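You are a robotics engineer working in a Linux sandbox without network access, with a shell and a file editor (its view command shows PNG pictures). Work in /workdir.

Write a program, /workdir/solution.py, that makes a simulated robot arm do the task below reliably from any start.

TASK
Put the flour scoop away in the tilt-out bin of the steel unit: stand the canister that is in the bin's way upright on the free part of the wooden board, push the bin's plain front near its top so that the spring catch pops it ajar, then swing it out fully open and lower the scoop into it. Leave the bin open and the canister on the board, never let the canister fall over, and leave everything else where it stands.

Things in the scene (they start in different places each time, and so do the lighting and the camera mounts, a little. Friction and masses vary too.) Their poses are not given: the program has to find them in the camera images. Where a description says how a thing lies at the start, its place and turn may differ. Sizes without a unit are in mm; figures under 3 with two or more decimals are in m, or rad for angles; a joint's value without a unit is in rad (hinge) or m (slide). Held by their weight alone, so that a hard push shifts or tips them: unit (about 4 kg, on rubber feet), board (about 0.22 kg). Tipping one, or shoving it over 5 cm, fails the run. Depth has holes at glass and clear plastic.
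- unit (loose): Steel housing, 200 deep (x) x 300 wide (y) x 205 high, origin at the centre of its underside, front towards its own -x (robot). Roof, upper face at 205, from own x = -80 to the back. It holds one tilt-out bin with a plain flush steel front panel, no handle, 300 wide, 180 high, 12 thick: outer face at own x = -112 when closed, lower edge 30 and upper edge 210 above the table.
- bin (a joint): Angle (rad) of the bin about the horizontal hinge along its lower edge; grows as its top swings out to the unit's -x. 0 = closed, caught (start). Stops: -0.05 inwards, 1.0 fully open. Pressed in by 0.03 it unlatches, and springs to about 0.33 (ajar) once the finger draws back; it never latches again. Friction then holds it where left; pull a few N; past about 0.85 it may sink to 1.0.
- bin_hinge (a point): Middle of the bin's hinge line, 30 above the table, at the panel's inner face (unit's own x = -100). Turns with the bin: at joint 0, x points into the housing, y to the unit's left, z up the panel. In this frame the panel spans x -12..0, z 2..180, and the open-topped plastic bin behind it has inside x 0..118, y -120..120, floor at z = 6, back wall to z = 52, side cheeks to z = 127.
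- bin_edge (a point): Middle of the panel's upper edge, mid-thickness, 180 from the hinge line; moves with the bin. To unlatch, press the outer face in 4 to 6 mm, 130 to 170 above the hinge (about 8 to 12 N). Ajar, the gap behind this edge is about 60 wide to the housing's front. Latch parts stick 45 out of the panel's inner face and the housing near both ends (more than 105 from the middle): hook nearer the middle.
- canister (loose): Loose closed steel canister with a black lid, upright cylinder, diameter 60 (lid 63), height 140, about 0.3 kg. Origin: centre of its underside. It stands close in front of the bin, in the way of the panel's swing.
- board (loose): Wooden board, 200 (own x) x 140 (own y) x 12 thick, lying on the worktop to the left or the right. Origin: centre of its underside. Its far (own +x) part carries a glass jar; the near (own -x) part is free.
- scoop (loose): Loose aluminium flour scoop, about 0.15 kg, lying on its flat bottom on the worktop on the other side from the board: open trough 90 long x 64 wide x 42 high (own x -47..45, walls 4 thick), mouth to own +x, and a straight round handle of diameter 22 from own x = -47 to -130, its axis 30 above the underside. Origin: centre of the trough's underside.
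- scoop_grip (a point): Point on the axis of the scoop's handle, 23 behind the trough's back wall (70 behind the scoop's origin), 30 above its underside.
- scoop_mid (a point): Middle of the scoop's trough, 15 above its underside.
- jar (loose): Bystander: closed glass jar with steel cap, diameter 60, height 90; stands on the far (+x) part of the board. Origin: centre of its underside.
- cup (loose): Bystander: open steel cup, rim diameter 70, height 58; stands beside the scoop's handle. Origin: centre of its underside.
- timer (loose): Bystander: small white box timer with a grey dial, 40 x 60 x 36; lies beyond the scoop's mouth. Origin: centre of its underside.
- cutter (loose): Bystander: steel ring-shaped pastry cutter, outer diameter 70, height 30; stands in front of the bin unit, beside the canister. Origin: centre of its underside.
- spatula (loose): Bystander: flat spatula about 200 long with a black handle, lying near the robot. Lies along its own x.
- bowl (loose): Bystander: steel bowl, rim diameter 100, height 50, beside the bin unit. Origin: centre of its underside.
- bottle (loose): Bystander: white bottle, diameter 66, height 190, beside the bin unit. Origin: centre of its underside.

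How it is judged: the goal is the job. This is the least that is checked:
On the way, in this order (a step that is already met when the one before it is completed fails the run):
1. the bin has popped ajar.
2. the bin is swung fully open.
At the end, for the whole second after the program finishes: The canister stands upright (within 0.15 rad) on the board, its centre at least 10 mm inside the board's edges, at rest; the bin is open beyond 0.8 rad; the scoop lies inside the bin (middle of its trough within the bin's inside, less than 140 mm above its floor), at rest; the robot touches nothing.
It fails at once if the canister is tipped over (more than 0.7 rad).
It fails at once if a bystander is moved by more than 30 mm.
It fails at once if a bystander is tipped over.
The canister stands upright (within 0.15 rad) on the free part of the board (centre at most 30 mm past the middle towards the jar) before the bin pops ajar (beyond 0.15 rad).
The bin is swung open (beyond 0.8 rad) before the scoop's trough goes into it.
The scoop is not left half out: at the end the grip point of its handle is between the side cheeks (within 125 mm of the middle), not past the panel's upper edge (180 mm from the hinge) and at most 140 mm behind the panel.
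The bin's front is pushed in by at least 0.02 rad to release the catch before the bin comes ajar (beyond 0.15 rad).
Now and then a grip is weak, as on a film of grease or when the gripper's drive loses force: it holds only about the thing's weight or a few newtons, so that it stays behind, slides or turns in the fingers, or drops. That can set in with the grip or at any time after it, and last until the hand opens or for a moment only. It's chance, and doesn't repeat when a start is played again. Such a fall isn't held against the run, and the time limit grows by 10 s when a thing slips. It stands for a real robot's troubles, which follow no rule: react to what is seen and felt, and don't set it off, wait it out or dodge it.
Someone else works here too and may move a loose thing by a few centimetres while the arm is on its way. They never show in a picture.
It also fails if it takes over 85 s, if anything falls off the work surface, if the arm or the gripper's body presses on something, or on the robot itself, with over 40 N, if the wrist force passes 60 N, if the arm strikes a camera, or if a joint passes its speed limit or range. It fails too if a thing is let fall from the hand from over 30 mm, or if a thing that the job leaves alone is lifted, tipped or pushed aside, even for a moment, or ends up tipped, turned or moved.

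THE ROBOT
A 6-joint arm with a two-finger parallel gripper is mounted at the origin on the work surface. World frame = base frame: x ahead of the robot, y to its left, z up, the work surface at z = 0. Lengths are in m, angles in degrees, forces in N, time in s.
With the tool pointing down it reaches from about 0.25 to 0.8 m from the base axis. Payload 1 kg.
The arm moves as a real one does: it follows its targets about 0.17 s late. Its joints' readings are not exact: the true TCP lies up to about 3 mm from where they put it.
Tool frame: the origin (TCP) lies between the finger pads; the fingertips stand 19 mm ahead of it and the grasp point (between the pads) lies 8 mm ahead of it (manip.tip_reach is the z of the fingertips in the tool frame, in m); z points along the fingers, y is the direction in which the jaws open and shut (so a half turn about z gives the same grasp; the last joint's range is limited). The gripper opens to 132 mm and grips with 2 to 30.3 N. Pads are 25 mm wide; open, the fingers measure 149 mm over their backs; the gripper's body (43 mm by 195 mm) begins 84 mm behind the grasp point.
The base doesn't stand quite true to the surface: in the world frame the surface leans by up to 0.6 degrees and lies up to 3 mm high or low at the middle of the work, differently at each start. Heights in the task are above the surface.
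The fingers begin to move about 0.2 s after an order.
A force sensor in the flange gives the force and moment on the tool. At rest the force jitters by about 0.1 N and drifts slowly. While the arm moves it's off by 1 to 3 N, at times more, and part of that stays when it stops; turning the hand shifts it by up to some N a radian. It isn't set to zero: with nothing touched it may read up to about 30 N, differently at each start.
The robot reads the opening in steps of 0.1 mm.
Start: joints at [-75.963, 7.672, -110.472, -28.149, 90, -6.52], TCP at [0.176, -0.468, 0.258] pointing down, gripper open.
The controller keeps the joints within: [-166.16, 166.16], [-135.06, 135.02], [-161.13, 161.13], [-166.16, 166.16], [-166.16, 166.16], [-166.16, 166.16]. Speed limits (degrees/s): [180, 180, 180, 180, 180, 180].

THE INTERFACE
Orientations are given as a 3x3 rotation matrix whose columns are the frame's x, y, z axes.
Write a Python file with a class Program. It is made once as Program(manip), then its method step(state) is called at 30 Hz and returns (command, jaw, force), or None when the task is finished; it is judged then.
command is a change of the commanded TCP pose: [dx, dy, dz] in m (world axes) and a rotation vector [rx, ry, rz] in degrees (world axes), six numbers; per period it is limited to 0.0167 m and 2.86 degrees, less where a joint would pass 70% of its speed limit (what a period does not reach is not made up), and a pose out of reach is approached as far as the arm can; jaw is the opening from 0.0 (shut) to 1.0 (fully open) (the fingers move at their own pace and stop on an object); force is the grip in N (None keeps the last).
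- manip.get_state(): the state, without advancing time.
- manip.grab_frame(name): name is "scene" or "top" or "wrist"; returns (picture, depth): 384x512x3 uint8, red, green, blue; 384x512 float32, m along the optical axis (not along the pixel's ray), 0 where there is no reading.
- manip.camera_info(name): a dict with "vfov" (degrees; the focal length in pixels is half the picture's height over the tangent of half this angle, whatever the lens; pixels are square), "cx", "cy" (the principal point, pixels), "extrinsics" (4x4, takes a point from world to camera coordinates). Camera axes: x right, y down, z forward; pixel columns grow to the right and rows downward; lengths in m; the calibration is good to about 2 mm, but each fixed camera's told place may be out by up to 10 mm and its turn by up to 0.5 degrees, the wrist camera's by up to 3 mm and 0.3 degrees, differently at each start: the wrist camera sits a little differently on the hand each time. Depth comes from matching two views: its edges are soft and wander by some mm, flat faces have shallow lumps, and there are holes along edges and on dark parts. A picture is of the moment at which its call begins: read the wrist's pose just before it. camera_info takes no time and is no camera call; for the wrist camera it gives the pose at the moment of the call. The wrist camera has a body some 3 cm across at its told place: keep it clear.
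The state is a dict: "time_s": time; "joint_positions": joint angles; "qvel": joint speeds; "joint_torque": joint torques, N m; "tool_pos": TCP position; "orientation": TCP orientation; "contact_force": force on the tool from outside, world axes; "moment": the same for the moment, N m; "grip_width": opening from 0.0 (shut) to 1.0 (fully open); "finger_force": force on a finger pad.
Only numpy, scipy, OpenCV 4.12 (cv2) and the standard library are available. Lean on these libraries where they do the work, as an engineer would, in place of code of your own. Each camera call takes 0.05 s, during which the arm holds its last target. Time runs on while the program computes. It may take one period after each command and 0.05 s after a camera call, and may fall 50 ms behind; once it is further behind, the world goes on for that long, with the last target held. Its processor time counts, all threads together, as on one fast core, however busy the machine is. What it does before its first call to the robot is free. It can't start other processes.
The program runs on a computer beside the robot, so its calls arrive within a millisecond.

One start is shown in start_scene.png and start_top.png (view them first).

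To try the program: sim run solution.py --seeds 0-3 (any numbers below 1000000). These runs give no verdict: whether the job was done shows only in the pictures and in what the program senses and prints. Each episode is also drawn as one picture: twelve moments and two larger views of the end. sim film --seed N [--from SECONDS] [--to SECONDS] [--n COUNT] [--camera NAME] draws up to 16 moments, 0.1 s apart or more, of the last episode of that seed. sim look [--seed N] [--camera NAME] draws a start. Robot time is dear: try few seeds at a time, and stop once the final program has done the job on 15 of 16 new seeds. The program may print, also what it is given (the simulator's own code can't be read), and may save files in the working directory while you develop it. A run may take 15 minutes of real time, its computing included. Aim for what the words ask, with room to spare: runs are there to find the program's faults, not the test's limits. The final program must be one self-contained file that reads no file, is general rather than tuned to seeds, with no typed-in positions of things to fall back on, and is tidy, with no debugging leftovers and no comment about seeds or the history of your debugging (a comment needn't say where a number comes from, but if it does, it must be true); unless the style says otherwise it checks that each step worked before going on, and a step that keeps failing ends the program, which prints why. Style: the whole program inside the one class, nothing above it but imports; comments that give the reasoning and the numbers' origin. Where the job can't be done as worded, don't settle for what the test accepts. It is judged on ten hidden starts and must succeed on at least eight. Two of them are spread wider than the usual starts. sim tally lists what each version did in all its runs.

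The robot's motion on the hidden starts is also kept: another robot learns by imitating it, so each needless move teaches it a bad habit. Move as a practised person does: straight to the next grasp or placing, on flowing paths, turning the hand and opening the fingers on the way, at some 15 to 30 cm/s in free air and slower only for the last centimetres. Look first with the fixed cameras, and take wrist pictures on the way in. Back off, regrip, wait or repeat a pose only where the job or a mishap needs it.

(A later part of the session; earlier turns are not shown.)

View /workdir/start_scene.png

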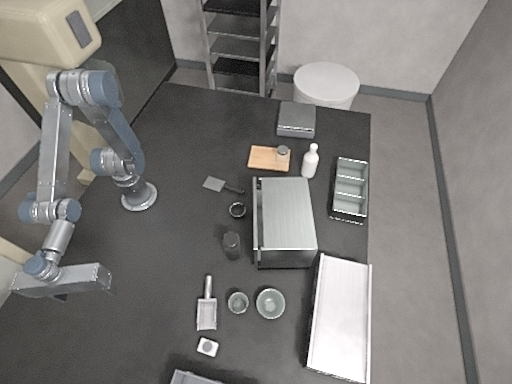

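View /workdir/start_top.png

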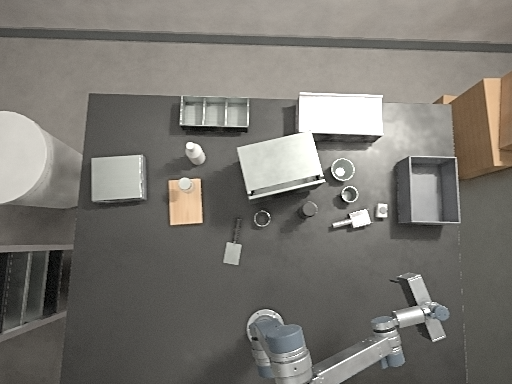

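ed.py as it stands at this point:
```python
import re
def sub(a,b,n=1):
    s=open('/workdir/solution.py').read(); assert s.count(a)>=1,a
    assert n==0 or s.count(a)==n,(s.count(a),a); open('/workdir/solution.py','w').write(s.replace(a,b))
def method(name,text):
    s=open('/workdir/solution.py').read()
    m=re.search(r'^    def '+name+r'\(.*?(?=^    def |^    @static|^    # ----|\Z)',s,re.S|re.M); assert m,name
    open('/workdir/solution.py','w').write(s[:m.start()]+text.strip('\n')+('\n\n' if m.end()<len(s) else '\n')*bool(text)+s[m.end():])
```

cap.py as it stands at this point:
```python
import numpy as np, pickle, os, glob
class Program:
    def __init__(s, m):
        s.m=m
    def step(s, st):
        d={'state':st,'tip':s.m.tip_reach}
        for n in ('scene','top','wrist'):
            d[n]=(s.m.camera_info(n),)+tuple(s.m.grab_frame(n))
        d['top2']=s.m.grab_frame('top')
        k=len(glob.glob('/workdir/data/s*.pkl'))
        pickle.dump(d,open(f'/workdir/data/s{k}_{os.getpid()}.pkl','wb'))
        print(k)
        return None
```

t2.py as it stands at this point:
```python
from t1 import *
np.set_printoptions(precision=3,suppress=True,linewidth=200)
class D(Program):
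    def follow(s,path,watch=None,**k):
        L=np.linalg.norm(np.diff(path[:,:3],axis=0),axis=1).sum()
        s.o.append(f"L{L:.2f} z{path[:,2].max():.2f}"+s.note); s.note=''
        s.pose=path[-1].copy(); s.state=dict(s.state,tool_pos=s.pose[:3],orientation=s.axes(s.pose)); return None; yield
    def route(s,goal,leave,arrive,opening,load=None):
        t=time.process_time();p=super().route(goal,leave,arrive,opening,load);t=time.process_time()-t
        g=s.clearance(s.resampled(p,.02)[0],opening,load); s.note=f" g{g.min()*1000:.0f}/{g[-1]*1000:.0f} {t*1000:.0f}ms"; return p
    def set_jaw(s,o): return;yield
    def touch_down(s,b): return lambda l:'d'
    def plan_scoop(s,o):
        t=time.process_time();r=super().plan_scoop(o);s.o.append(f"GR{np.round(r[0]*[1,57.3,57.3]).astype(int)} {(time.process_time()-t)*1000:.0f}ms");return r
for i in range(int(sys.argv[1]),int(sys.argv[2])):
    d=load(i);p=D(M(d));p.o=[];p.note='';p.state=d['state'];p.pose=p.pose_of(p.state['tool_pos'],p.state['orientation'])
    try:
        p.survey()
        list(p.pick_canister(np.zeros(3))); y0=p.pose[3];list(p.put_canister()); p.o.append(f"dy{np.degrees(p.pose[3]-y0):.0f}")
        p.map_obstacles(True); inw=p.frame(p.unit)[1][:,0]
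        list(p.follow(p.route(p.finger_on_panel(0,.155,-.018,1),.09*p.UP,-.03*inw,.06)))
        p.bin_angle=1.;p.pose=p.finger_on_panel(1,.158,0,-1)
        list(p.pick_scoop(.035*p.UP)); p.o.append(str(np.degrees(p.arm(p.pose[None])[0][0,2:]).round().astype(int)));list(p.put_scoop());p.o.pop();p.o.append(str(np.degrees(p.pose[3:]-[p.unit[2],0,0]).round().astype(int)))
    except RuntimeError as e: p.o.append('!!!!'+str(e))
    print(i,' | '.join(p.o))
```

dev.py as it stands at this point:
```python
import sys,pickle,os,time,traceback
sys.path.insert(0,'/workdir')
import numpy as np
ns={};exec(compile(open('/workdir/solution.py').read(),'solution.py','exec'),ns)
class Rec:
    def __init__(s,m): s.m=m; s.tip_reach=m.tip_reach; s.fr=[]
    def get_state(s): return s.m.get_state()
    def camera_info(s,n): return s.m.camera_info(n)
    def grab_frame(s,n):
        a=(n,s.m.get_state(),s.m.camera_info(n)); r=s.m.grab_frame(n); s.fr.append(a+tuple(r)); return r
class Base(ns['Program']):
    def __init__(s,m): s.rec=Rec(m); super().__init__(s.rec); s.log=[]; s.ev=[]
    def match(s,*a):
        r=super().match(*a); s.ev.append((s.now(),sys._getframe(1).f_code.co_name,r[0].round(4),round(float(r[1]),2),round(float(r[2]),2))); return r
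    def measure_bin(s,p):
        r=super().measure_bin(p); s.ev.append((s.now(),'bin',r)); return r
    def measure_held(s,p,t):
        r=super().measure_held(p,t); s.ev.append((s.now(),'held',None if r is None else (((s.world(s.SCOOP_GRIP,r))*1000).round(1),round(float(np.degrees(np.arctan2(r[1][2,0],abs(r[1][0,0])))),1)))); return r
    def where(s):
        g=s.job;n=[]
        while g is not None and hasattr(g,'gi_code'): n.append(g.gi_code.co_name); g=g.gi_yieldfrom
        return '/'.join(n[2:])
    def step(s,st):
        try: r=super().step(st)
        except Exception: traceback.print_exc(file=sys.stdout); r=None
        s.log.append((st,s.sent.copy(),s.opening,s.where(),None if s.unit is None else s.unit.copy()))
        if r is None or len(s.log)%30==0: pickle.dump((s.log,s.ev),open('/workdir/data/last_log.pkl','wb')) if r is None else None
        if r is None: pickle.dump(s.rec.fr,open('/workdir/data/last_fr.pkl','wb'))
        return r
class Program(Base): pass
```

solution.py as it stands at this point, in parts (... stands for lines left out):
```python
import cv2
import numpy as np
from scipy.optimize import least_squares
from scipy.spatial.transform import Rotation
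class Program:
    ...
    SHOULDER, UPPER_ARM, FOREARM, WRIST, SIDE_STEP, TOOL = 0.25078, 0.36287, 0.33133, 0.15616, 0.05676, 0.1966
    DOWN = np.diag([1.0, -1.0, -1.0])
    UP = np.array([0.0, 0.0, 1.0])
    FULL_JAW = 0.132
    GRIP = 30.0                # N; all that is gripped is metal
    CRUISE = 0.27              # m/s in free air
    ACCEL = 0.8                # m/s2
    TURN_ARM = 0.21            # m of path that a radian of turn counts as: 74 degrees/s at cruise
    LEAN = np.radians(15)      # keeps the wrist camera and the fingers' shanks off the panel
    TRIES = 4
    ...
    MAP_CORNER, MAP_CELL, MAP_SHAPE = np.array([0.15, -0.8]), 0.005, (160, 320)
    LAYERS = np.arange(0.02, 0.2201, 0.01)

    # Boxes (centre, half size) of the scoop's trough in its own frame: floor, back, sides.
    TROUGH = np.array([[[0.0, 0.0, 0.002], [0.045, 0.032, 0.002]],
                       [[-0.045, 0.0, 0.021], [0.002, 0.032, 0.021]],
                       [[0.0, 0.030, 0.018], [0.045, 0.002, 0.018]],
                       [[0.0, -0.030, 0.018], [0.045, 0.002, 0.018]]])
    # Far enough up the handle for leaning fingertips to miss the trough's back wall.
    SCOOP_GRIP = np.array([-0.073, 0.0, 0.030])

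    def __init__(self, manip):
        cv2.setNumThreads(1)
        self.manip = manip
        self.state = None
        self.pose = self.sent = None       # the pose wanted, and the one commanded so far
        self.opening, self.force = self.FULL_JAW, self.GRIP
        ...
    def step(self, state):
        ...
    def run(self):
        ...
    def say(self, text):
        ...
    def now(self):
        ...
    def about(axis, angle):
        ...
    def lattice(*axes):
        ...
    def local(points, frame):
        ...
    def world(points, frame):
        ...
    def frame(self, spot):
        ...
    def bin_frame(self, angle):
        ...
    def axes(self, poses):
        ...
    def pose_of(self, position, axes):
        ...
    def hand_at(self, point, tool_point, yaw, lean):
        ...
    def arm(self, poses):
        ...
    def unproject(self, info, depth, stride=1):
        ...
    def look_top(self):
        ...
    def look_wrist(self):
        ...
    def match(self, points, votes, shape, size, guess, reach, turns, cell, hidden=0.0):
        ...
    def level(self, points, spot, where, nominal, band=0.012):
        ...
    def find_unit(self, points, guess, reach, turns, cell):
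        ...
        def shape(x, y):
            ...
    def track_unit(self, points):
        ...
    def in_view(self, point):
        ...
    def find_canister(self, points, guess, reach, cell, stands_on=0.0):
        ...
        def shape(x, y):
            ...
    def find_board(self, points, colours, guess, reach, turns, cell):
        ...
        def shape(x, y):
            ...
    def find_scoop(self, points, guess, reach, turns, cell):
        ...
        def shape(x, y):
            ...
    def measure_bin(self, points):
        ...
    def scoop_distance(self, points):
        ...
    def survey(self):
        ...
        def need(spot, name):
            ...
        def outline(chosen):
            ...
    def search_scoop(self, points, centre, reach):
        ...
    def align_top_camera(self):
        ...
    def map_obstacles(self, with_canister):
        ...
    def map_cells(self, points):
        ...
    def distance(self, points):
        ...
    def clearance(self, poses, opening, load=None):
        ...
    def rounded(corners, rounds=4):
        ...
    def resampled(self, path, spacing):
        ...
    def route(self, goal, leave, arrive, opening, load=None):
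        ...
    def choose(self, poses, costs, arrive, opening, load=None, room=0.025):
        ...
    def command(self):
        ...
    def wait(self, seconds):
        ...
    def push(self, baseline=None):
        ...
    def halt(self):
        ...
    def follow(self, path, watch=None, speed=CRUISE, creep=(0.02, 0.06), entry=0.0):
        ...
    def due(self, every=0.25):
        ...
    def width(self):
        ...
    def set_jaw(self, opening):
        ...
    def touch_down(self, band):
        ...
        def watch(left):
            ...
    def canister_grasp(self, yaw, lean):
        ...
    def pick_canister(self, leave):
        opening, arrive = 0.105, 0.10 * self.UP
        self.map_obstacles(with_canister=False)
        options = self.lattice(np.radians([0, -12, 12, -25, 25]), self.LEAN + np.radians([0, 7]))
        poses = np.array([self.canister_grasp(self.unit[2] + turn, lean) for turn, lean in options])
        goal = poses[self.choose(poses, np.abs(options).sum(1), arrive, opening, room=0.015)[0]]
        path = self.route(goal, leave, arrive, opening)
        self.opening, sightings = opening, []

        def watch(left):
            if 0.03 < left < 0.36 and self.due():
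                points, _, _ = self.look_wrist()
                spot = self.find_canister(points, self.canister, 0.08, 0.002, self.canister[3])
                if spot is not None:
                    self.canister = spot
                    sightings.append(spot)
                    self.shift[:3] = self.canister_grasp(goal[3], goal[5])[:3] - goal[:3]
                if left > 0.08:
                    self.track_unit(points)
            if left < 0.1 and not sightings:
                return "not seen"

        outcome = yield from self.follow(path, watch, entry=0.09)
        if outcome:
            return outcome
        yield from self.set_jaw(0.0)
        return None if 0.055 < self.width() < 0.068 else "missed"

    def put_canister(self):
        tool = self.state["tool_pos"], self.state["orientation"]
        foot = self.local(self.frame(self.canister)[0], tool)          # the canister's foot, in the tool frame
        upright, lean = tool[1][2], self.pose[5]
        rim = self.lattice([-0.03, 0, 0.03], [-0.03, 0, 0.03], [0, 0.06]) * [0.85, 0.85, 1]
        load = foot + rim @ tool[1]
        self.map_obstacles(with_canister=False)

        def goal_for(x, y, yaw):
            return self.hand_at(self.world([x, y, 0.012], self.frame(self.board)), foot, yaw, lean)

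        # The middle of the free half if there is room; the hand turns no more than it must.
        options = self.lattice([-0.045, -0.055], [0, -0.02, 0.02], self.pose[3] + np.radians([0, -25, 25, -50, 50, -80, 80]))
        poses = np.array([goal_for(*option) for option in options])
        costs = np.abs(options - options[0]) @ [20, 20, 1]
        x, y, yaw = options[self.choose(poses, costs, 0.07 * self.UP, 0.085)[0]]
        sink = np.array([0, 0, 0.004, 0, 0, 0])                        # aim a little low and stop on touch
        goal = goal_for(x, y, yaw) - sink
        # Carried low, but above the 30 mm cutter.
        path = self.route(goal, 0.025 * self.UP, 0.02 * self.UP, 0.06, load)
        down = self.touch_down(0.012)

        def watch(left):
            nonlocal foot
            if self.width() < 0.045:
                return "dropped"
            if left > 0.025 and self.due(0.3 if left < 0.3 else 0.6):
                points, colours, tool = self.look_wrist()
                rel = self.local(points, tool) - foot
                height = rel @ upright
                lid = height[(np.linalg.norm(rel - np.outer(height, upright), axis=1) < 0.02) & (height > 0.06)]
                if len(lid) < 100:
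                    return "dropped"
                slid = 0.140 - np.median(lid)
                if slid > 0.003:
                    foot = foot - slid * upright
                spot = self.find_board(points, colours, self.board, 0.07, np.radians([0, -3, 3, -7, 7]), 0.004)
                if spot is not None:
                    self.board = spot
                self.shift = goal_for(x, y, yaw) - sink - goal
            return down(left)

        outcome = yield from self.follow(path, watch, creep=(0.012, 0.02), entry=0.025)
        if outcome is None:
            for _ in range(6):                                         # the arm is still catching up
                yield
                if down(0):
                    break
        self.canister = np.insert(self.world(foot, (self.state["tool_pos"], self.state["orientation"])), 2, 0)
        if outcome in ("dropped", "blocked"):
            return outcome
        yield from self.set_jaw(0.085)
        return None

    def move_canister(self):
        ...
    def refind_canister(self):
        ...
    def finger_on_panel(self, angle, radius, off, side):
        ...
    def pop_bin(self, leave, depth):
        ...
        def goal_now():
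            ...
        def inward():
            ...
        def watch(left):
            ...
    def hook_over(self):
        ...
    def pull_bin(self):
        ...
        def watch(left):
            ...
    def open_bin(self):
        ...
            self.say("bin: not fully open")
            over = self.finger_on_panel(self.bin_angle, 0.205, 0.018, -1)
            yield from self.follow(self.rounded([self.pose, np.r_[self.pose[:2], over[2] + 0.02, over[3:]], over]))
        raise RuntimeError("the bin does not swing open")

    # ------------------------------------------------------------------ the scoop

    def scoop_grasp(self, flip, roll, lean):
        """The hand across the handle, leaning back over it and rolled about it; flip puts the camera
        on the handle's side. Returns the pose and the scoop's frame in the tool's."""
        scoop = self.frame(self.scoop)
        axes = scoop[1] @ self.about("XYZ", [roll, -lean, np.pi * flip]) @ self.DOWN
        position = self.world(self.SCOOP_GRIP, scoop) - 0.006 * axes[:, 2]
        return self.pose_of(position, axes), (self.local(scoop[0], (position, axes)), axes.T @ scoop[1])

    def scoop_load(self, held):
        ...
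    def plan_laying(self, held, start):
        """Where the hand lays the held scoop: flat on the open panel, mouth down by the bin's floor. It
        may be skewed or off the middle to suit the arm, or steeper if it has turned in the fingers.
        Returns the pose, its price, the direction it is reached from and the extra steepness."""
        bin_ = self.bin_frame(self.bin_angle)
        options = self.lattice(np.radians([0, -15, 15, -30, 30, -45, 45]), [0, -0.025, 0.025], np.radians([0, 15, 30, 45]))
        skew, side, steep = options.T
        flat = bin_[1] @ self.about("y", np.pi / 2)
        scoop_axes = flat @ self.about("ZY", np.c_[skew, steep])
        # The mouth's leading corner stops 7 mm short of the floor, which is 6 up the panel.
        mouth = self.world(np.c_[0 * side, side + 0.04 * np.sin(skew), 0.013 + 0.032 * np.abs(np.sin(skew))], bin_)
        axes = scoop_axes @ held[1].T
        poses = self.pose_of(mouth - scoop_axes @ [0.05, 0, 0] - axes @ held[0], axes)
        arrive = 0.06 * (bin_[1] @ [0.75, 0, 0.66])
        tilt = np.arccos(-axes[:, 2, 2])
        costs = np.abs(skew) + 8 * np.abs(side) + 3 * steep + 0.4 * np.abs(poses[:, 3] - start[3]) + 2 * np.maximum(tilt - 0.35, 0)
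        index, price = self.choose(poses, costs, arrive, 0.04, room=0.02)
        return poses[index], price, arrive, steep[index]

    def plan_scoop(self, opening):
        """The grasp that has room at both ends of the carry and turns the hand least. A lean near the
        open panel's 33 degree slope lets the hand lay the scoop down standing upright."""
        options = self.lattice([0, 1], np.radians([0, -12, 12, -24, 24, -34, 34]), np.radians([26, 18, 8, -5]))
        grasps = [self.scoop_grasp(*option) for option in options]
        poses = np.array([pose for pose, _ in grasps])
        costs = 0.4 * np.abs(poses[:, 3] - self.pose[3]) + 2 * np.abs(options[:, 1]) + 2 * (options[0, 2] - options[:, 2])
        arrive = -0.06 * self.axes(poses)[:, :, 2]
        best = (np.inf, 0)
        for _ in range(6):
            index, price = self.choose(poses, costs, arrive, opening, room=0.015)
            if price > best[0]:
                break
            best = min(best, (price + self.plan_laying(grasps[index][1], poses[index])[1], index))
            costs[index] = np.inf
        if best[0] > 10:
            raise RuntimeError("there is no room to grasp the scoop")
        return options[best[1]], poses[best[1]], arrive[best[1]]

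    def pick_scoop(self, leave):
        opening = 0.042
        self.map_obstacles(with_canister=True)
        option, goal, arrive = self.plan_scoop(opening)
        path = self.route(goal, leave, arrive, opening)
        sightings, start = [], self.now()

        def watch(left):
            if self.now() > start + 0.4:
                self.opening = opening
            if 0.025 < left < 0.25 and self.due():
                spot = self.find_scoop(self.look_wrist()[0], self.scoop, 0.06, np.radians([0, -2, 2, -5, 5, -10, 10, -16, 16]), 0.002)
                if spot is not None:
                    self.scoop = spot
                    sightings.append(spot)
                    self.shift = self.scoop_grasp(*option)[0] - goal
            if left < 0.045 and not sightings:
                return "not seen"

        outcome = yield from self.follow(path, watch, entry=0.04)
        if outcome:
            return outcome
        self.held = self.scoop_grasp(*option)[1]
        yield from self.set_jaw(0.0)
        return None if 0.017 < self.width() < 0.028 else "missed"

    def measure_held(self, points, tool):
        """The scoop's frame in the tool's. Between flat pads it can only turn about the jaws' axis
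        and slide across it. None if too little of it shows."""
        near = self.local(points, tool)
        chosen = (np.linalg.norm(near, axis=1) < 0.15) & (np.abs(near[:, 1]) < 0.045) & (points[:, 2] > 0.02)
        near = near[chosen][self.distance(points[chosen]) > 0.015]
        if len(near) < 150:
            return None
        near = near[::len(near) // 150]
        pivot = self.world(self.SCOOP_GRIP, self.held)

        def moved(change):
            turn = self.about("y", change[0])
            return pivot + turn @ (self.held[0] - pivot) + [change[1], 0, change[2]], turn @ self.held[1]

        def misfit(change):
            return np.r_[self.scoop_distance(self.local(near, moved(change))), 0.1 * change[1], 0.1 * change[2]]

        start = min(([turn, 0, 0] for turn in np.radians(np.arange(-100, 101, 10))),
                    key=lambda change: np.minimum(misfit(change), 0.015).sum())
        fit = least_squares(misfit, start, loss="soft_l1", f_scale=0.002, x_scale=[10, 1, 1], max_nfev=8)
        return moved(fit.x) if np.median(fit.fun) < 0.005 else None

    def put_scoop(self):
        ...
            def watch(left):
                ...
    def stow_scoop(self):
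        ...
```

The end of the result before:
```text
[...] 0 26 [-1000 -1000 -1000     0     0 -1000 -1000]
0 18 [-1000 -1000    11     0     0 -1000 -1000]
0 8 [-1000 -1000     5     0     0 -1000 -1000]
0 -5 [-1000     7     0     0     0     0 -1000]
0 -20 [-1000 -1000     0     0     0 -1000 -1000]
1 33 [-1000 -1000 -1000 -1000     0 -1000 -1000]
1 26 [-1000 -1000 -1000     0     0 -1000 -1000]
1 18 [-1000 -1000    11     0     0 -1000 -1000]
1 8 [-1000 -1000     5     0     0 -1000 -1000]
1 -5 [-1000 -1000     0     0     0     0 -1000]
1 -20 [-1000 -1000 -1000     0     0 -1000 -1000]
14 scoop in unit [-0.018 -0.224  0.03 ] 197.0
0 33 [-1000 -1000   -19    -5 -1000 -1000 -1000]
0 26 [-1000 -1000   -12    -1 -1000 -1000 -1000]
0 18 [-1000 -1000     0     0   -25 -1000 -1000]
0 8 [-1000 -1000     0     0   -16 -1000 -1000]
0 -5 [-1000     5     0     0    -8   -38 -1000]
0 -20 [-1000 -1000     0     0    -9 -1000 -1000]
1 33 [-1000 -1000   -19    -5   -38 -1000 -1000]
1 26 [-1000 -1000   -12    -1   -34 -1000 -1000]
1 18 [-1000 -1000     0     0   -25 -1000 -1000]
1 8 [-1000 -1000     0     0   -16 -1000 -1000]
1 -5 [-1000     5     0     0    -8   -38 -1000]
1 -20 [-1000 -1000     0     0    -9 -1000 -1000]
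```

```bash
cd /workdir; cat > e5.py <<'E'
from ed import *
method('choose','''
    def prices(self, poses, costs, arrive, opening, load=None, room=0.025):
        """The poses' costs plus a charge for lack of room at them or on the way in; over 10 is unusable."""
        before = poses.copy()
        before[:, :3] += arrive
        gaps = np.minimum(self.clearance(poses, opening, load), self.clearance(before, opening, load))
        return costs + 200 * np.clip(room - gaps, 0, 0.05) + 10 * (gaps < 0.004)
''')
sub("poses[self.choose(poses, np.abs(options).sum(1), arrive, opening, room=0.015)[0]]","poses[self.prices(poses, np.abs(options).sum(1), arrive, opening, room=0.015).argmin()]")
sub("options[self.choose(poses, costs, 0.07 * self.UP, 0.085)[0]]","options[self.prices(poses, costs, 0.07 * self.UP, 0.085).argmin()]")
sub('''        index, price = self.choose(poses, costs, arrive, 0.04, room=0.02)
        return poses[index], price, arrive, steep[index]''','''        prices = self.prices(poses, costs, arrive, 0.04, room=0.02)
        return poses[prices.argmin()], prices.min(), arrive, steep[prices.argmin()]''')
method('scoop_grasp','''
    def scoop_grasps(self, options):
        """Hand poses across the handle for rows of (flip, roll, lean, along): `along` behind the scoop's
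        origin, leaning back over the handle and rolled about it; flip puts the camera on the handle's side."""
        flip, roll, lean, along = options.T
        scoop = self.frame(self.scoop)
        axes = scoop[1] @ self.about("XYZ", np.c_[roll, -lean, np.pi * flip]) @ self.DOWN
        # The fingertips reach 13 mm past the handle's axis, or as far as keeps their corners 7 mm off the table.
        corner = np.abs(axes[:, 2, :2]) @ [0.0125, self.SCOOP_OPENING / 2 + 0.0085]
        past = np.clip((0.023 - corner) / -axes[:, 2, 2], 0.006, 0.013)
        grip = self.world(np.c_[-along, 0 * along, 0 * along + 0.030], scoop)
        return self.pose_of(grip - (self.manip.tip_reach - past)[:, None] * axes[:, :, 2], axes)

    def scoop_in_hand(self, pose):
        """The scoop's frame in the tool's, were it gripped from this pose."""
        scoop, axes = self.frame(self.scoop), self.axes(pose)
        return self.local(scoop[0], (pose[:3], axes)), axes.T @ scoop[1]
''')
method('plan_scoop','''
    def plan_scoop(self):
        """The grasp that has room at both ends of the carry and turns the hand least. A lean near the
        open panel's 33 degree slope lets the hand lay the scoop down standing upright. The best place is
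        near the trough, for its weight, but far enough back for leaning fingertips to miss its wall."""
        options = self.lattice([0, 1], np.radians([0, -11, 11, -21, 21, -30, 30]), np.radians([26, 17, 7, -5, 36]),
                               [0.073, 0.092, 0.11])
        poses = self.scoop_grasps(options)
        costs = 0.4 * np.abs(poses[:, 3] - self.pose[3]) + np.abs(options - options[0]) @ [0, 2.5, 2, 25]
        arrive = -0.06 * self.axes(poses)[:, :, 2]
        prices = self.prices(poses, costs, arrive, self.SCOOP_OPENING, room=0.018)
        best = (np.inf, 0)
        for index in np.argsort(prices)[:8]:
            if prices[index] < best[0] - 0.3:
                best = min(best, (prices[index] + self.plan_laying(self.scoop_in_hand(poses[index]), poses[index])[1], index))
        if best[0] > 12:
            raise RuntimeError("there is no room to grasp the scoop")
        return options[best[1]], poses[best[1]], arrive[best[1]]
''')
sub('''    # Far enough up the handle for leaning fingertips to miss the trough's back wall.
    SCOOP_GRIP = np.array([-0.073, 0.0, 0.030])
''','''    SCOOP_OPENING = 0.042      # 10 mm on each side of the handle; the cup stands close by
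''')
sub("        opening = 0.042\n","        opening = self.SCOOP_OPENING\n")
sub("self.plan_scoop(opening)","self.plan_scoop()")
sub("self.scoop_grasp(*option)[0] - goal","self.scoop_grasps(option[None])[0] - goal")
sub("self.scoop_grasp(*option)[1]","self.scoop_in_hand(self.pose)")
sub("        pivot = self.world(self.SCOOP_GRIP, self.held)\n","        pivot = np.array([0, 0, 0.006])\n")
E
python3 e5.py
sed -i 's/def plan_scoop(s,o)/def plan_scoop(s)/; s/plan_scoop(o)/plan_scoop()/; s/\[1,57.3,57.3\]/[1,57.3,57.3,1000]/' t2.py
sed -i 's/((s.world(s.SCOOP_GRIP,r))/((s.world([-.073,0,.03],r))/' dev.py
for i in $(seq 16 47); do sim run cap.py --seeds $i >/dev/null; mv data/s*_*.pkl data/d$i.pkl; done
OMP_NUM_THREADS=1 python3 t2.py 0 48 | sed 's/ [0-9]ms//g'; python3 t1.py 16 48
```

View /workdir/o.png

```text
0 L0.75 z0.26 g25/25 | L0.52 z0.16 g14/14 | dy0 | L0.64 z0.20 g10/13 | GR[ 0  0 17 73] 32ms | L0.54 z0.20 g8/52 | [-75 -22  84 159] | L0.68 z0.28 g0/0 11ms | [ 13   8 -15]
1 L0.70 z0.26 g28/28 | L0.49 z0.19 g10/10 | dy0 | L0.56 z0.20 g5/13 | GR[  1 -11  -5  73] 34ms | L0.49 z0.23 g8/23 | [-107  -74   83  101] | L0.62 z0.28 g0/0 13ms | [-162    1   36]
2 L0.61 z0.26 g27/27 | L0.31 z0.13 g5/5 | dy0 | L0.45 z0.20 g5/13 | GR[ 0  0 26 73] 25ms | L0.52 z0.19 g8/58 | [-117 -105   83   14] | L0.66 z0.28 g0/0 | [ 0  0 -7]
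3 L0.72 z0.26 g26/26 | L0.50 z0.13 g5/5 | dy0 | L0.61 z0.26 g5/13 | GR[  0 -30  26  92] 28ms | L0.39 z0.19 g8/23 | [-121  -91   52   19] | L0.61 z0.35 g0/0 10ms | [ 23 -20 -26]
4 L0.68 z0.26 g25/25 | L0.37 z0.16 g5/5 | dy0 | L0.45 z0.20 g10/13 | GR[  0 -21  26  73] 31ms | L0.48 z0.23 g8/23 | [-115  -94   62   15] | L0.60 z0.29 g0/0 10ms | [ 24 -10  -6]
5 L0.74 z0.26 g32/32 | L0.39 z0.13 g0/0 | dy0 | L0.44 z0.20 g10/13 | GR[ 0  0 26 73] 32ms | L0.66 z0.20 g8/47 | [ -83  -26  110 -131] | L0.77 z0.28 g0/0 13ms | [13  8 -6]
6 L0.77 z0.26 g26/26 | L0.47 z0.16 g0/0 | dy0 | L0.55 z0.20 g10/15 | GR[  0 -11  17 110] 31ms | L0.32 z0.19 g8/22 | [-141 -119   88  -29] | L0.49 z0.30 g0/0 | [ 18  -1 -14]
7 L0.73 z0.26 g32/32 | L0.54 z0.16 g0/0 | dy-0 | L0.65 z0.20 g10/13 | GR[ 0  0 36 73] 17ms | L0.54 z0.19 g8/44 | [-125 -111   61   51] | L0.66 z0.28 g0/0 | [0 0 3]
8 L0.69 z0.26 g31/31 | L0.40 z0.13 g0/0 | dy0 | L0.46 z0.20 g5/13 | GR[ 1  0 26 73] 31ms | L0.54 z0.23 g8/18 | [-84 -30  68 -55] | L0.61 z0.28 g0/0 12ms | [-167   -8    6]
9 L0.61 z0.26 g25/25 | L0.62 z0.19 g0/0 | dy0 | L0.56 z0.20 g10/13 | GR[ 0  0 26 73] 10ms | L0.49 z0.20 g8/43 | [-125 -108  103  -28] | L0.66 z0.28 g0/0 | [-13  -8  -6]
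10 L0.74 z0.26 g23/23 | L0.41 z0.13 g5/5 | dy-0 | L0.44 z0.20 g10/13 | GR[  0 -11  26  73] 21ms | L0.72 z0.19 g8/18 | [-98 -67 117 -98] | L0.85 z0.30 g0/0 | [  8  -7 -22]
11 L0.51 z0.26 g20/20 | L0.38 z0.19 g5/5 | dy0 | L0.44 z0.20 g10/13 | GR[ 0  0 26 73] 14ms | L0.62 z0.27 g8/57 | [-135 -123   87    7] | L0.64 z0.28 g0/0 | [-13  -8  -6]
12 L0.80 z0.26 g20/20 | L0.41 z0.13 g0/0 | dy0 | L0.47 z0.20 g10/13 | GR[ 1  0 26 73] 31ms | L0.60 z0.20 g8/41 | [-53   1  88  -3] | L0.69 z0.28 g0/0 11ms | [-167   -8    6]
13 L0.77 z0.26 g27/27 | L0.50 z0.13 g5/5 | dy0 | L0.59 z0.20 g10/13 | GR[  0   0  26 110] 30ms | L0.37 z0.19 g8/20 | [-136 -124   93   -5] | L0.50 z0.30 g0/0 | [-13  -8  -6]
14 L0.71 z0.26 g24/24 | L0.39 z0.13 g0/0 | dy-0 | L0.47 z0.20 g10/13 | GR[  0 -30  17  73] 31ms | L0.69 z0.31 g8/14 12ms | [-53   7 104 138] | L0.72 z0.38 g0/0 16ms | [ 29 -17 -16]
15 L0.71 z0.26 g21/21 | L0.36 z0.13 g0/0 | dy0 | L0.44 z0.20 g5/13 | GR[ 0  0 17 73] 31ms | L0.68 z0.20 g8/23 | [ -59  -19  103 -132] | L0.79 z0.28 g0/0 13ms | [ 13   8 -15]
16 L0.76 z0.26 g21/21 | L0.48 z0.13 g5/5 | dy0 | L0.56 z0.20 g10/13 | GR[ 0  0 36 73] 17ms | L0.46 z0.19 g8/51 | [-119 -106   61   50] | L0.60 z0.28 g0/0 | [0 0 3]
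17 L0.64 z0.26 g33/33 | L0.42 z0.13 g7/7 | dy0 | L0.56 z0.20 g10/13 | GR[ 0  0 26 73] 26ms | L0.58 z0.19 g8/61 | [-107  -77   66   65] | L0.71 z0.28 g0/0 | [ 0  0 -7]
18 L0.56 z0.26 g24/24 | L0.55 z0.16 g0/0 | dy-0 | L0.57 z0.20 g10/13 | GR[ 1  0 26 73] 32ms | L0.69 z0.31 g8/14 11ms | [-67  -6  89  -2] | L0.74 z0.37 g0/0 19ms | [-167   -8    6]
19 L0.78 z0.26 g26/26 | L0.50 z0.13 g0/0 | dy0 | L0.57 z0.20 g5/13 | GR[ 1  0 26 73] 32ms | L0.50 z0.23 g8/42 | [-112  -40   71  -44] | L0.60 z0.28 g0/0 10ms | [167   8   6]
20 L0.51 z0.26 g20/20 | L0.62 z0.16 g5/5 | dy0 | L0.62 z0.20 g10/13 | GR[  1 -11   7  73] 33ms | L0.50 z0.20 g8/18 | [-57 -18  97 -25] | L0.68 z0.33 g0/0 17ms | [-162    1   24]
21 L0.53 z0.26 g20/20 | L0.34 z0.19 g5/5 | dy0 | L0.41 z0.20 g10/13 | GR[ 0  0 26 73] 26ms | L0.70 z0.20 g8/51 | [-106  -73   65   72] | L0.81 z0.28 g0/0 11ms | [ 0  0 -7]
22 L0.78 z0.26 g33/33 | L0.39 z0.16 g5/5 | dy0 | L0.46 z0.20 g10/13 | GR[ 0  0 26 73] 14ms | L0.64 z0.20 g8/57 | [-107  -96   98  -17] | L0.83 z0.28 g0/0 13ms | [-13  -8  -6]
23 L0.64 z0.26 g29/29 | L0.37 z0.16 g5/5 | dy-0 | L0.51 z0.20 g10/18 | GR[ 1  0 26 73] 31ms | L0.60 z0.20 g8/26 | [-57  -1  89  -2] | L0.67 z0.28 g0/0 11ms | [167   8   6]
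24 L0.62 z0.26 g27/27 | L0.37 z0.19 g5/5 | dy0 | L0.40 z0.20 g10/13 | GR[ 1  0 17 73] 24ms | L0.51 z0.20 g8/25 | [-83 -44 107  81] | L0.70 z0.28 g0/0 13ms | [-167   -8   15]
25 L0.74 z0.26 g34/34 | L0.48 z0.13 g7/7 | dy0 | L0.61 z0.20 g10/13 | GR[ 0  0 26 73] 31ms | L0.51 z0.19 g8/54 | [-90 -29  71 135] | L0.61 z0.28 g0/0 | [-13  -8  -6]
26 L0.72 z0.26 g23/23 | L0.45 z0.19 g0/0 | dy-0 | L0.45 z0.20 g10/13 | GR[ 0  0 26 73] 29ms | L0.67 z0.20 g8/52 | [-92 -53 116 -91] | L0.83 z0.33 g0/0 15ms | [13  8 -6]
27 L0.67 z0.26 g30/30 | L0.50 z0.13 g0/0 | dy0 | L0.63 z0.20 g10/13 | GR[ 0  0 26 73] 23ms | L0.43 z0.20 g8/30 | [-129 -110  105  -32] | L0.61 z0.28 g0/0 | [13  8 -6]
28 L0.57 z0.26 g19/19 | L0.55 z0.16 g0/0 | dy0 | L0.54 z0.20 g10/13 | GR[ 1  0 26 73] 35ms | L0.50 z0.20 g8/50 | [-77 -13  98  16] | L0.61 z0.28 g0/0 13ms | [-167   -8    6]
29 L0.63 z0.26 g20/20 | L0.45 z0.16 g10/10 | dy0 | L0.49 z0.20 g10/13 | GR[  0 -21  17  73] 30ms | L0.57 z0.20 g8/24 | [ -86  -71  112 -104] | L0.71 z0.28 g0/0 | [ 24 -10 -15]
30 L0.65 z0.26 g34/34 | L0.55 z0.19 g5/5 | dy0 | L0.54 z0.20 g10/13 | GR[ 0  0 26 73] 23ms | L0.51 z0.20 g8/58 | [-117 -105   97  -15] | L0.67 z0.28 g0/0 | [ 0  0 -7]
31 L0.67 z0.26 g16/16 | L0.54 z0.13 g7/7 | dy0 | L0.59 z0.20 g10/13 | GR[ 0  0 26 73] 14ms | L0.55 z0.20 g8/48 | [-102  -69  115  -73] | L0.69 z0.28 g0/0 10ms | [13  8 -6]
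32 L0.78 z0.26 g16/16 | L0.40 z0.16 g11/11 | dy0 | L0.43 z0.20 g5/13 | GR[ 0  0 26 73] 30ms | L0.71 z0.20 g8/51 | [ -94  -43  115 -110] | L0.79 z0.28 g0/0 11ms | [13  8 -6]
33 L0.56 z0.26 g27/27 | L0.42 z0.19 g0/0 | dy0 | L0.52 z0.20 g5/13 | GR[ 0  0 17 73] 20ms | L0.45 z0.23 g8/35 | [-125  -93   99  -33] | L0.58 z0.28 g0/0 | [ 13   8 -15]
34 L0.71 z0.26 g32/32 | L0.51 z0.19 g0/0 | dy0 | L0.61 z0.20 g10/13 | GR[  0 -30  26  73] 19ms | L0.44 z0.23 g8/16 | [-107 -112   70  -26] | L0.65 z0.35 g0/0 15ms | [ 35 -13 -22]
35 L0.71 z0.26 g33/33 | L0.42 z0.16 g0/0 | dy0 | L0.46 z0.20 g10/13 | GR[ 1  0 26 73] 29ms | L0.55 z0.20 g8/40 | [-89 -37  66 -63] | L0.73 z0.28 g0/0 | [154  16   3]
36 L0.67 z0.26 g25/25 | L0.36 z0.16 g7/7 | dy0 | L0.50 z0.20 g10/13 | GR[ 0  0 26 73] 10ms | L0.44 z0.20 g8/38 | [-122 -107   80   22] | L0.60 z0.28 g0/0 | [13  8 -6]
37 L0.74 z0.26 g20/20 | L0.44 z0.13 g0/0 | dy0 | L0.55 z0.20 g10/13 | GR[ 0  0 26 73] 27ms | L0.46 z0.20 g8/48 | [-105  -72  115  -72] | L0.65 z0.28 g0/0 | [13  8 -6]
38 L0.67 z0.26 g22/22 | L0.34 z0.16 g0/0 | dy0 | L0.47 z0.20 g10/13 | GR[ 1  0 26 73] 31ms | L0.51 z0.20 g8/49 | [-87 -17  95   9] | L0.62 z0.28 g0/0 | [167   8   6]
39 !!!!the scoop is not to be seen
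40 L0.53 z0.26 g30/30 | L0.33 z0.16 g0/0 | dy0 | L0.45 z0.20 g10/13 | GR[ 0  0 26 73] 16ms | L0.64 z0.27 g8/47 | [-111 -100   99  -18] | L0.76 z0.33 g0/0 11ms | [13  8 -6]
41 L0.65 z0.26 g30/30 | L0.44 z0.16 g5/5 | dy0 | L0.47 z0.20 g10/13 | GR[ 0  0 26 73] 30ms | L0.49 z0.20 g8/45 | [-110  -40  110 -133] | L0.61 z0.28 g0/0 | [ 0  0 -7]
42 L0.67 z0.26 g33/33 | L0.42 z0.16 g20/20 | dy0 | L0.45 z0.20 g10/13 | GR[  0 -11  17  73] 30ms | L0.49 z0.23 g8/22 | [-84 -27  78 111] | L0.58 z0.28 g0/0 13ms | [ 18  -1 -14]
43 L0.72 z0.26 g25/25 | L0.58 z0.19 g0/0 | dy0 | L0.63 z0.20 g10/13 | GR[ 0  0 26 73] 10ms | L0.49 z0.20 g8/53 | [-114  -99   77   29] | L0.66 z0.28 g0/0 | [13  8 -6]
44 L0.69 z0.26 g29/29 | L0.48 z0.19 g5/5 | dy0 | L0.46 z0.20 g10/13 | GR[ 0  0 26 73] 29ms | L0.64 z0.20 g8/37 | [ -94  -36  112 -125] | L0.74 z0.28 g0/0 | [13  8 -6]
45 L0.72 z0.26 g20/20 | L0.38 z0.16 g5/5 | dy0 | L0.44 z0.20 g10/13 | GR[ 0  0 26 73] 13ms | L0.61 z0.20 g8/43 | [-107  -85  110  -48] | L0.76 z0.28 g0/0 12ms | [13  8 -6]
46 L0.60 z0.26 g29/29 | L0.47 z0.16 g5/5 | dy0 | L0.49 z0.20 g10/13 | GR[  1 -30  26  92] 30ms | L0.46 z0.23 g8/16 | [-84  -1  97 -44] | L0.52 z0.31 g0/0 | [-145   13   22]
47 L0.63 z0.26 g35/35 | L0.49 z0.16 g10/10 | dy0 | L0.64 z0.20 g10/13 | GR[ 0  0 26 73] 30ms | L0.47 z0.23 g8/39 | [-102  -56  116  -95] | L0.59 z0.28 g0/0 | [13  8 -6]
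16 0.09 [(0.85, 0.94), (0.91, 0.97), (0.76, 0.9), (0.81, 0.78), (0.83, 0.81)]
17 0.08 [(0.83, 0.96), (0.79, 0.95), (0.81, 0.86), (0.73, 0.83), (0.79, 0.87)]
18 0.08 [(0.83, 0.96), (0.86, 0.96), (0.8, 0.95), (0.75, 0.71), (0.83, 0.76)]
19 0.08 [(0.87, 0.95), (0.86, 0.99), (0.86, 0.82), (0.72, 0.73), (0.82, 0.81)]
20 0.09 [(0.82, 0.91), (0.79, 0.9), (0.84, 0.93), (0.73, 0.79), (0.79, 0.84)]
21 0.09 [(0.86, 0.92), (0.79, 0.97), (0.86, 0.87), (0.73, 0.78), (0.81, 0.86)]
22 0.09 [(0.83, 0.93), (0.83, 0.91), (0.77, 0.86), (0.72, 0.76), (0.82, 0.83)]
23 0.09 [(0.87, 0.93), (0.87, 0.97), (0.84, 0.91), (0.78, 0.78), (0.86, 0.8)]
24 0.09 [(0.88, 0.97), (0.89, 0.94), (0.79, 0.87), (0.74, 0.69), (0.79, 0.8)]
25 0.09 [(0.82, 0.97), (0.89, 0.88), (0.76, 0.91), (0.77, 0.71), (0.85, 0.76)]
26 0.09 [(0.86, 0.95), (0.97, 0.9), (0.81, 0.84), (0.75, 0.75), (0.83, 0.82)]
27 0.09 [(0.84, 0.96), (0.86, 0.98), (0.81, 0.86), (0.74, 0.73), (0.78, 0.78)]
28 0.09 [(0.81, 0.91), (0.88, 0.91), (0.8, 0.92), (0.73, 0.74), (0.8, 0.79)]
29 0.09 [(0.84, 0.96), (0.77, 1.0), (0.79, 0.93), (0.71, 0.87), (0.81, 0.87)]
30 0.09 [(0.83, 0.97), (0.87, 0.99), (0.81, 0.88), (0.71, 0.8), (0.8, 0.82)]
31 0.09 [(0.81, 0.94), (0.9, 0.97), (0.83, 0.89), (0.73, 0.8), (0.78, 0.85)]
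32 0.09 [(0.82, 0.93), (0.78, 0.95), (0.73, 0.85), (0.76, 0.71), (0.84, 0.77)]
33 0.09 [(0.87, 0.95), (0.86, 0.97), (0.85, 0.88), (0.72, 0.72), (0.8, 0.78)]
34 0.09 [(0.83, 0.96), (0.79, 0.97), (0.85, 0.89), (0.8, 0.71), (0.83, 0.82)]
35 0.09 [(0.85, 0.95), (0.87, 0.96), (0.82, 0.94), (0.74, 0.75), (0.84, 0.8)]
36 0.09 [(0.86, 0.94), (0.91, 0.98), (0.81, 0.94), (0.73, 0.78), (0.79, 0.84)]
37 0.1 [(0.87, 0.97), (0.86, 0.95), (0.8, 0.92), (0.7, 0.73), (0.75, 0.77)]
38 0.1 [(0.8, 0.92), (0.89, 0.93), (0.79, 0.95), (0.75, 0.79), (0.79, 0.81)]
the scoop is not to be seen
39 0.06 [(0.8, 0.96), (0.88, 0.92), (0.78, 0.95), (0.79, 0.57)]
40 0.1 [(0.86, 0.96), (0.79, 0.96), (0.82, 0.86), (0.78, 0.72), (0.82, 0.78)]
41 0.09 [(0.85, 0.96), (0.88, 0.98), (0.87, 0.83), (0.79, 0.71), (0.81, 0.73)]
42 0.09 [(0.83, 0.97), (0.8, 0.95), (0.81, 0.93), (0.79, 0.77), (0.84, 0.79)]
43 0.09 [(0.84, 0.97), (0.92, 0.96), (0.82, 0.85), (0.68, 0.84), (0.78, 0.89)]
44 0.1 [(0.82, 0.94), (0.89, 0.97), (0.78, 0.91), (0.79, 0.72), (0.84, 0.78)]
45 0.09 [(0.84, 0.95), (0.71, 0.98), (0.83, 0.9), (0.72, 0.81), (0.77, 0.84)]
46 0.08 [(0.84, 0.94), (0.86, 0.97), (0.77, 0.86), (0.84, 0.73), (0.81, 0.79)]
47 0.09 [(0.84, 0.96), (0.89, 0.91), (0.81, 0.85), (0.74, 0.73), (0.82, 0.82)]
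```

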